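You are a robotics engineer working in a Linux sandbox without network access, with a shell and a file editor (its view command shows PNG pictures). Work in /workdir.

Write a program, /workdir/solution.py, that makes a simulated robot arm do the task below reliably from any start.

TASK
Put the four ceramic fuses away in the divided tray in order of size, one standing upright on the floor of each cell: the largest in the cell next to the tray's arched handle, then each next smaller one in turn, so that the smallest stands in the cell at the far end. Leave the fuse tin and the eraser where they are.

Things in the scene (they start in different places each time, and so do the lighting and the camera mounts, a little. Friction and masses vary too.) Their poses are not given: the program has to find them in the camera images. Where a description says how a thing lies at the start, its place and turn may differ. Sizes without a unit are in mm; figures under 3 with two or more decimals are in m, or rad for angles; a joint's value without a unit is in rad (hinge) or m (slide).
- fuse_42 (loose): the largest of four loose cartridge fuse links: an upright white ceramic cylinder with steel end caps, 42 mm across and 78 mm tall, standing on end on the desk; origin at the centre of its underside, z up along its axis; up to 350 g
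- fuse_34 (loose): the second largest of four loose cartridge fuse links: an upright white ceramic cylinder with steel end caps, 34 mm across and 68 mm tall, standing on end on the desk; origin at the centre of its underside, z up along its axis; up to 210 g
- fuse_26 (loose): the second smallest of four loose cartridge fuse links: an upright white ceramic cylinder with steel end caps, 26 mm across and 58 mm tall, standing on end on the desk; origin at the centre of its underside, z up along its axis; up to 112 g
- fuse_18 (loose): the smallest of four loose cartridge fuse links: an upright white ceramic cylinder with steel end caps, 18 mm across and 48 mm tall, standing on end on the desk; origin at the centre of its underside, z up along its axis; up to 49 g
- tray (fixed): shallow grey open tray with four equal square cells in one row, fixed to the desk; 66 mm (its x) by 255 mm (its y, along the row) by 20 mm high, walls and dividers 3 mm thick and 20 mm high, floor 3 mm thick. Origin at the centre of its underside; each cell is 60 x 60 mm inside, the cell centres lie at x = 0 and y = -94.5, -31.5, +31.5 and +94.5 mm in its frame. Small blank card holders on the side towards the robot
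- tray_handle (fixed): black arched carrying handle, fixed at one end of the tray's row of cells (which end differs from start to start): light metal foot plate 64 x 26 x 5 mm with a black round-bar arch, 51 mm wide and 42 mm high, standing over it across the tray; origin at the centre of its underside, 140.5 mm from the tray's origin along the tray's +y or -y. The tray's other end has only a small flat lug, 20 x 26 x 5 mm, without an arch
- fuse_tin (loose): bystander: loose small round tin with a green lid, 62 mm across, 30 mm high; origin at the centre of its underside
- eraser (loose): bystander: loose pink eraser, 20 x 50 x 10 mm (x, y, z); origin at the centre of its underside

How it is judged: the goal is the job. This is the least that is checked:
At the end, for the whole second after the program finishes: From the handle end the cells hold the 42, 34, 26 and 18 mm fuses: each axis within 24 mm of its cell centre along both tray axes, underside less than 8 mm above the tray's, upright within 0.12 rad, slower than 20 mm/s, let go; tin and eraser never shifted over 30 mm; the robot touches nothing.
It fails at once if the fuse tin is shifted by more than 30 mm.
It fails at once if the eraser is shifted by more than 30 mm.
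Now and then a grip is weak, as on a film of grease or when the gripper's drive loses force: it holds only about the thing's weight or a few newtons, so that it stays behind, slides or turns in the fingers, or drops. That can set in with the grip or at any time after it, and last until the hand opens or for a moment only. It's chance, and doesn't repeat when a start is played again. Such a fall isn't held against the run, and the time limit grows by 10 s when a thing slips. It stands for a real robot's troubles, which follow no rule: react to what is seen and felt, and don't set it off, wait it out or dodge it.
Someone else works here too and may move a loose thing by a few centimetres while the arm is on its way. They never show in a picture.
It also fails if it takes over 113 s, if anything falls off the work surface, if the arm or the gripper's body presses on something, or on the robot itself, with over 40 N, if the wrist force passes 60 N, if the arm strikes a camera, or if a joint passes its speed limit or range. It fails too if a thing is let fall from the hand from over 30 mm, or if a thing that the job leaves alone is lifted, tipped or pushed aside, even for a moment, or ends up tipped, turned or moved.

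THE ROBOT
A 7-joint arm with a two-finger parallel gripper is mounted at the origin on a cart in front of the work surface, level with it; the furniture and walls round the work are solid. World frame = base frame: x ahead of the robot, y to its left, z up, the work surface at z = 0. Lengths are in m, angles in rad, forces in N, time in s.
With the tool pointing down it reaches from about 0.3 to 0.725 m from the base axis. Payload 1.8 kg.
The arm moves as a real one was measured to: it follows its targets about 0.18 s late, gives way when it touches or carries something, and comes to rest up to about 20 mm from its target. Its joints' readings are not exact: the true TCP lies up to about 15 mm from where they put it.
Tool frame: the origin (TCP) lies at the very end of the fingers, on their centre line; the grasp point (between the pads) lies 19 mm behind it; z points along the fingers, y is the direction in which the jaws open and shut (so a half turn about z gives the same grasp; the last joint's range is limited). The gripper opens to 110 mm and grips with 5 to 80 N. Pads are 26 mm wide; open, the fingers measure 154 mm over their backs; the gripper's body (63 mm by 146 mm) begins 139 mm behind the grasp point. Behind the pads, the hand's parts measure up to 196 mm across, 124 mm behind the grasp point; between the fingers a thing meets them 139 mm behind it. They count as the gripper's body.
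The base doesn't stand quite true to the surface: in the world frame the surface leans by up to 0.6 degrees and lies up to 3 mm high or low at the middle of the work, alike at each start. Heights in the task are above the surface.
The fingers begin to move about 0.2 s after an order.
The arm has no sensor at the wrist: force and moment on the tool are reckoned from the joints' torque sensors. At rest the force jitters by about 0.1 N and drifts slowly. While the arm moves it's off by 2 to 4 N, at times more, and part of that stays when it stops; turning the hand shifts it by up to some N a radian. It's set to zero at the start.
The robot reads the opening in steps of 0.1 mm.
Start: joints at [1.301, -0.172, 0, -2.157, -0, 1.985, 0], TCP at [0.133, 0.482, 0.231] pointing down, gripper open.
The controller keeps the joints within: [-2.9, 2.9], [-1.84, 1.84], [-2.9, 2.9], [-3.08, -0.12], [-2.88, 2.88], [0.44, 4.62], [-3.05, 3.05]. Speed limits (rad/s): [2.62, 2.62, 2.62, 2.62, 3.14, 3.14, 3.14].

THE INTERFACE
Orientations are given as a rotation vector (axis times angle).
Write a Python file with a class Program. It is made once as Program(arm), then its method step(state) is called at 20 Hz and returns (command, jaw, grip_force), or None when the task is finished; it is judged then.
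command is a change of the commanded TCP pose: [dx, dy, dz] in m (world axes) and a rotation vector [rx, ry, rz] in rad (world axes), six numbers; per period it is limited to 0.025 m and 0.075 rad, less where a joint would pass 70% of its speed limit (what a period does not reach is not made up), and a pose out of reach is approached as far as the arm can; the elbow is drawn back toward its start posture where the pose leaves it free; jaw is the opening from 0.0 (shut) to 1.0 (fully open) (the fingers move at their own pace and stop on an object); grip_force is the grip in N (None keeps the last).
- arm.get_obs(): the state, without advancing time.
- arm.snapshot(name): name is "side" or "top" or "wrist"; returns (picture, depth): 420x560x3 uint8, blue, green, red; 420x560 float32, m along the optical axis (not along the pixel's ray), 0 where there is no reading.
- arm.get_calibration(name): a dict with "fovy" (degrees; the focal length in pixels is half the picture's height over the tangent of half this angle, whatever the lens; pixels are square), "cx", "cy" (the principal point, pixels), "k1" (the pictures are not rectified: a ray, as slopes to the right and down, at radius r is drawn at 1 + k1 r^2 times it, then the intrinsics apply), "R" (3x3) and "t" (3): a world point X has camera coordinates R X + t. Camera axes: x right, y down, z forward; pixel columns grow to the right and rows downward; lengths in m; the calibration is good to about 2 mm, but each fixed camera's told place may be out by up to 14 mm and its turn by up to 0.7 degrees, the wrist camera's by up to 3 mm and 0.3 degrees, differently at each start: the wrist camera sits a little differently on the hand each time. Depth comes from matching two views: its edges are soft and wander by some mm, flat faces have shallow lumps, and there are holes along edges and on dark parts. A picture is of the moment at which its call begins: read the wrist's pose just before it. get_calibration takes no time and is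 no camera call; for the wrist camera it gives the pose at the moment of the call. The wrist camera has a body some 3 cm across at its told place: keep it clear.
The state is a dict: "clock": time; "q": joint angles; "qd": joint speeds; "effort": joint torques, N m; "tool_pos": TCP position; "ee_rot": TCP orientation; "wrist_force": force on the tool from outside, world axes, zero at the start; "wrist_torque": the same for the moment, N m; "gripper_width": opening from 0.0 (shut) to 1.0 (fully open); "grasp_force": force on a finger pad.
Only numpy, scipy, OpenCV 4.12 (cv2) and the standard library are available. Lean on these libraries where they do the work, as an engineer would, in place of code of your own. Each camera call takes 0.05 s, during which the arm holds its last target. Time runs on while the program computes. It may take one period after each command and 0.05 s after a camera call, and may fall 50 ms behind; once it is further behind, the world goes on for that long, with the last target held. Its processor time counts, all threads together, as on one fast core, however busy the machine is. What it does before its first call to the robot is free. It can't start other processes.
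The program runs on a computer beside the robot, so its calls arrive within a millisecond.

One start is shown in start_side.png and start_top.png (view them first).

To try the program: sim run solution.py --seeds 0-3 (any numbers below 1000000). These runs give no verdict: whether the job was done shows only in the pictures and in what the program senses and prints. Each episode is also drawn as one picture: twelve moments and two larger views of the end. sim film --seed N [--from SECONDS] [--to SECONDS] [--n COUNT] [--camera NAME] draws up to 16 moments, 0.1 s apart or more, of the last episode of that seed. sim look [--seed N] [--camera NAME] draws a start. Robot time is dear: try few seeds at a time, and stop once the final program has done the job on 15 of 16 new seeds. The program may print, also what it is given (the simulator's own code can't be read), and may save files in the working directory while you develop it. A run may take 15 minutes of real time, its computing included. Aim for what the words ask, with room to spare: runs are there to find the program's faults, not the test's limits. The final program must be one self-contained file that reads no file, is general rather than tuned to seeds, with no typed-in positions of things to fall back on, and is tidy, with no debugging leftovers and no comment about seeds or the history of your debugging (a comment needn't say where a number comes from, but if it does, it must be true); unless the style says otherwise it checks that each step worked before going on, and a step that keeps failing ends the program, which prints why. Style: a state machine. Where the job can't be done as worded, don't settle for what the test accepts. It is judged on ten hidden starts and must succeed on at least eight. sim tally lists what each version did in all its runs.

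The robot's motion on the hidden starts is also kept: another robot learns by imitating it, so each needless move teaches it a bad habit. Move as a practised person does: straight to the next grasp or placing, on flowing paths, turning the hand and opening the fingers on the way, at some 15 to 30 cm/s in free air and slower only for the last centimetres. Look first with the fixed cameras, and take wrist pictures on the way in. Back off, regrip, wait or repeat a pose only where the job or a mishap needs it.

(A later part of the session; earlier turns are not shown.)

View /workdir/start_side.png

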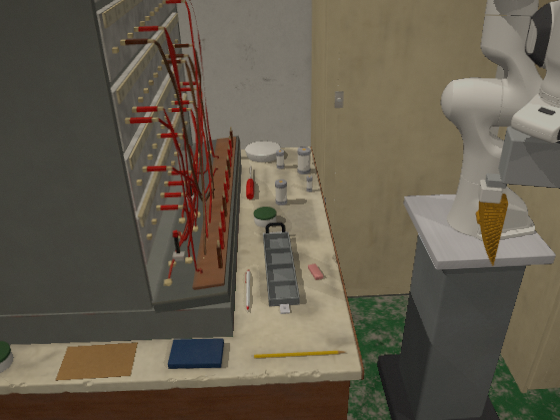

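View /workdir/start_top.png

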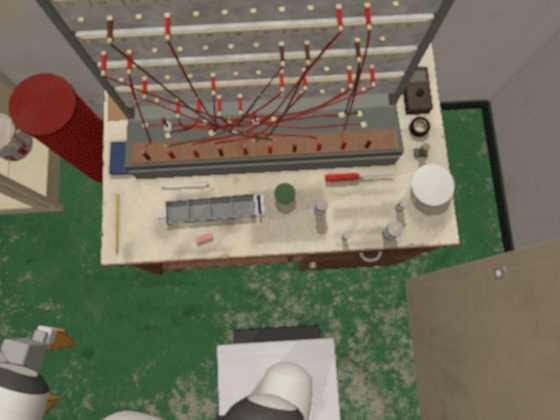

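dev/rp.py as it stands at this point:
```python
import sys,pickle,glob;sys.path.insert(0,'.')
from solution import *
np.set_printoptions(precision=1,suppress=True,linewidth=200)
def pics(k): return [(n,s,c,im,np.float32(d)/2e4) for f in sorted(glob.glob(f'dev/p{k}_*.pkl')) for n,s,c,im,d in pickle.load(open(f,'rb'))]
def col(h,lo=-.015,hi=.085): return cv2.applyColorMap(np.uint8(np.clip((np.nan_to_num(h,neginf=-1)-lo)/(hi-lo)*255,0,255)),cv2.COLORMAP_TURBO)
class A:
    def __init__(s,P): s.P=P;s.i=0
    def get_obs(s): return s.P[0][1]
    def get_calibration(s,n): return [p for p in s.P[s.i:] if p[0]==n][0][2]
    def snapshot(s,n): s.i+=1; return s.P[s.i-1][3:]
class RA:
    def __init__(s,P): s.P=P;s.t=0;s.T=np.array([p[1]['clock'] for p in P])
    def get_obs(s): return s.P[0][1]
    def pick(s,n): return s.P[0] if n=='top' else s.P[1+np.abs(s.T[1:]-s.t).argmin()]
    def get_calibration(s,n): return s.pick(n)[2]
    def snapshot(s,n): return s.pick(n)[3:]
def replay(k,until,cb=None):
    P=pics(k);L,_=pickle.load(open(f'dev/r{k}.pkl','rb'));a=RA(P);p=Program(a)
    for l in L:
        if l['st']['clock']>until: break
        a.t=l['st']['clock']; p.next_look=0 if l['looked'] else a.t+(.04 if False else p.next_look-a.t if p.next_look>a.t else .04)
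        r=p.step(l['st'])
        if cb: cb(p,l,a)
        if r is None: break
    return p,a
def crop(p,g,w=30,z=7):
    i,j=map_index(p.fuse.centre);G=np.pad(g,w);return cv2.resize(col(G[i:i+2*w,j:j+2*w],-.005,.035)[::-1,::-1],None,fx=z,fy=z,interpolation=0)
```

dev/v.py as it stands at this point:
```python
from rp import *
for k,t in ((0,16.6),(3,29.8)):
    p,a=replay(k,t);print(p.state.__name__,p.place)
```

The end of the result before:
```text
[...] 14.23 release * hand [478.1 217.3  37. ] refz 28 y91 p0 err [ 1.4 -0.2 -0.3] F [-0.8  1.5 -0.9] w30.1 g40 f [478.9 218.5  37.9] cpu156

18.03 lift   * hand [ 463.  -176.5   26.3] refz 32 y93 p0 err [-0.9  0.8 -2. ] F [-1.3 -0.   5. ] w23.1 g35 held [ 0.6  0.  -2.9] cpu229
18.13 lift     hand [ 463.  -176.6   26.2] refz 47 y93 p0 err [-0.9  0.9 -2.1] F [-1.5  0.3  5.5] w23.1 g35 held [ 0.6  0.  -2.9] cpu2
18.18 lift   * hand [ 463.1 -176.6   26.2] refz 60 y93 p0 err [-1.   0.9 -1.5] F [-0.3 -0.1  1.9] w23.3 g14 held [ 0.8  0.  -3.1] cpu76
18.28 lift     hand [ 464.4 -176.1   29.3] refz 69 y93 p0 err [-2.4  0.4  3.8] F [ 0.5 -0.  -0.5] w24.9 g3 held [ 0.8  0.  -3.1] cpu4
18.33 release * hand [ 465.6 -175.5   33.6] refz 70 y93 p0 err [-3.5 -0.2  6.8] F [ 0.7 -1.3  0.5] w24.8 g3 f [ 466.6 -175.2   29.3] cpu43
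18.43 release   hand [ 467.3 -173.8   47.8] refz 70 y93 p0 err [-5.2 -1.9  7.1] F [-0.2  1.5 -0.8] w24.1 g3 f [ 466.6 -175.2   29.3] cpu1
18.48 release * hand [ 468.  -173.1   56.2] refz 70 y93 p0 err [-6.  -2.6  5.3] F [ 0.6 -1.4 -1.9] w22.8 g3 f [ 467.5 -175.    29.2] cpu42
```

```bash
cd /workdir; cat > dev/v.py <<'E'
from rp import *
for k,a,b in ((2,35.8,38.6),(3,31.2,34)):
  L,_=pickle.load(open(f'dev/r{k}.pkl','rb'))
  for l in L:
    t=l['st']['clock']
    if a<t<b and l['looked']:
        T=Tray(*l['tray'][:2]);f=l['fuses'][2];R=Rotation.from_rotvec(l['st']['ee_rot']).as_matrix()
        c,ax=(l['hand']+R@l['held'][0],R@l['held'][1]) if l['held'] else f[:2]
        print('%.2f'%t,l['state'],'cell',T.cell(2)*1e3,'fuse',c*1e3,ax*100,f[3]==t,'yp',np.degrees(l['ref'][1:]),'err',l['err'][:3]*1e3,np.degrees(l['err'][3:]),l['st']['wrist_force'])
E
python3 dev/v.py
```

```text
35.88 carry cell [503.8 107. ] fuse [495.1  87.9  84.6] [-2.5 23.  97.3] False yp [-81.4  53.1] err [ 5.3  1.6 -0.4] [1.1 0.1 0.4] [-0.   1.4  0.5]
36.08 carry cell [503.3 107.1] fuse [499.6  97.5  67.1] [-0.5  8.9 99.6] False yp [-81.2  54.4] err [3.9 4.4 7.4] [ 1.3 -0.2  0.2] [-2.2  0.6  0.2]
36.27 carry cell [503.  107.2] fuse [502.9 101.4  43.5] [  0.4   3.  100. ] False yp [-81.2  54.5] err [ 1.4  4.8 13.1] [ 1.1 -0.3  0.1] [ 2.1  0.1 -0.2]
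36.48 lower cell [503.  107.3] fuse [502.4 108.1  34.1] [  0.9   1.1 100. ] False yp [-81.2  54.5] err [ 1.7 -1.4  7.4] [ 0.5 -0.5 -0.4] [ 0.1  1.  -0.6]
36.67 lower cell [502.9 107.3] fuse [504.1 110.8  36.5] [  0.6   0.  100. ] False yp [-81.2  54.5] err [-0.2 -3.6 -2.3] [ 0.  -0.3 -0.4] [-0.1  1.5  2.2]
36.88 lower cell [502.9 107.3] fuse [505.2 110.5  37.1] [  0.3  -0.8 100. ] False yp [-81.2  54.5] err [-1.5 -2.7 -8.4] [-0.5 -0.2 -0.1] [-0.3  1.5  1.9]
37.08 release cell [502.7 107.4] fuse [505.1 110.4  31.9] [  0.   0. 100.] False yp [-81.2  54.5] err [-2.1 -3.  -9.3] [-0.6 -0.1  0.1] [0.6 0.1 2.1]
37.27 release cell [502.8 107.3] fuse [505.1 110.4  31.9] [  0.   0. 100.] False yp [-81.2  54.5] err [ -2.3  -4.8 -14.7] [-1.2 -0.   0.2] [ 0.1 -0.3  4.7]
37.48 reach cell [502.7 107.3] fuse [505.1 110.4  31.9] [  0.   0. 100.] False yp [-81.2  54.5] err [ -4.   -4.9 -14.3] [-1.2  0.1  0.6] [-1.3  0.3  2.3]
37.67 reach cell [502.8 107.3] fuse [505.1 110.4  31.9] [  0.   0. 100.] False yp [-81.2  54.5] err [-3.9 -5.7 -9.2] [-1.2  0.1  0.4] [-0.2  0.7  1.3]
37.88 reach cell [503.1 107.1] fuse [505.1 110.4  31.9] [  0.   0. 100.] False yp [-78.5  53.6] err [-5.7 -1.3  8.2] [-0.5  1.1 -0.5] [-0.   0.4 -0.8]
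38.08 reach cell [503.8 106.9] fuse [509.7 164.5  30.3] [  0.   0. 100.] True yp [-68.7  50.4] err [-7.4  0.3 -0.6] [-0.8  1.2 -0.3] [ 0.5  0.2 -0.8]
38.27 reach cell [505.2 106.7] fuse [509.7 164.5  30.3] [  0.   0. 100.] False yp [-58.9  47.1] err [ 4.1 -0.  -9.8] [-0.7  1.   0. ] [-0.7 -0.  -1.1]
38.48 reach cell [506.5 106.8] fuse [509.7 164.5  30.3] [  0.   0. 100.] False yp [-52.5  45. ] err [  5.   -2.  -10.2] [-0.6  1.1  0.2] [-1.2  0.8 -0.7]
31.25 carry cell [475.5 136.7] fuse [466.3 126.1  79.9] [-3.9 18.7 98.2] False yp [ 93.9 -32.4] err [-0.3 -0.3  0.1] [0.1 0.6 0.3] [-0.3 -1.8 -0.2]
31.45 carry cell [474.2 136.1] fuse [471.6 131.7  67.3] [-1.   6.5 99.8] False yp [ 93.3 -33.6] err [0.4 2.3 2.6] [0.4 0.3 0.3] [-1.4 -0.1  0.4]
31.65 carry cell [473.5 135.6] fuse [471.1 130.1  44.8] [  0.2   2.  100. ] False yp [ 93.3 -33.6] err [2.5 6.2 6. ] [ 0.6 -0.2  0.2] [ 0.5  0.3 -0.1]
31.85 lower cell [473.4 135.3] fuse [467.8 134.5  34.7] [  1.4   1.3 100. ] False yp [ 93.3 -33.6] err [4.9 1.2 5.5] [ 0.7 -0.8 -0.2] [-0.7 -3.  -1.8]
32.05 lower cell [473.4 135.3] fuse [472.4 138.3  38. ] [  0.7   0.6 100. ] False yp [ 93.3 -33.6] err [-0.1 -3.2 -1.3] [ 0.3 -0.4 -0.3] [-2.5 -1.3 -1.3]
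32.25 lower cell [473.3 135.4] fuse [473.6 138.1  37.5] [  0.3  -0.2 100. ] False yp [ 93.3 -33.6] err [-1.3 -3.1 -6.6] [-0.1 -0.2 -0.1] [-1.9 -2.  -2. ]
32.45 release cell [473.2 135.1] fuse [473.3 138.8  32.7] [  0.   0. 100.] False yp [ 93.3 -33.6] err [ 0.  -3.4 -7.8] [-0.4 -0.4 -0.2] [-0.7 -3.6 -2. ]
32.65 release cell [473.4 135.3] fuse [473.3 138.8  32.7] [  0.   0. 100.] False yp [ 93.3 -33.6] err [ -0.5  -5.8 -13.2] [-0.8 -0.2 -0.2] [-1.8 -3.4  4.5]
32.85 reach cell [473.3 135.1] fuse [471.  142.   31.5] [  0.   0. 100.] True yp [ 93.3 -33.6] err [ -0.9  -5.3 -13.7] [-0.8 -0.2 -0.1] [-1.3 -2.4  1.6]
33.05 reach cell [473.2 135.2] fuse [470.8 142.1  31.5] [  0.   0. 100.] True yp [ 93.1 -33.1] err [-0.6 -5.1 -7.8] [-0.6 -0.3 -0.1] [-0.2 -2.   0.5]
33.25 reach cell [473.6 135.1] fuse [471.2 142.6  31.6] [  0.   0. 100.] True yp [ 92.3 -29.5] err [-5.8 -1.   9.2] [ 0.1  0.6 -0.8] [-0.4 -0.4 -1.2]
33.45 reach cell [474.3 134.6] fuse [471.9 140.9  31.9] [  0.   0. 100.] True yp [ 91.5 -25.6] err [-7.4 -4.8  2.5] [-0.   0.8 -1. ] [-1.3  0.5 -2.5]
33.65 reach cell [473.2 133.8] fuse [470.7 140.5  32. ] [  0.   0. 100.] True yp [ 90.6 -21.8] err [-6.8  0.3 -5.4] [-0.5  1.4 -0.2] [-0.4 -0.5  1.9]
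33.85 reach cell [472.8 133.4] fuse [470.3 139.5  31.9] [  0.   0. 100.] True yp [ 89.7 -17.9] err [-1.3 -0.2  0.9] [-0.6  0.8 -0.2] [-0.4  1.8 -0.2]
```

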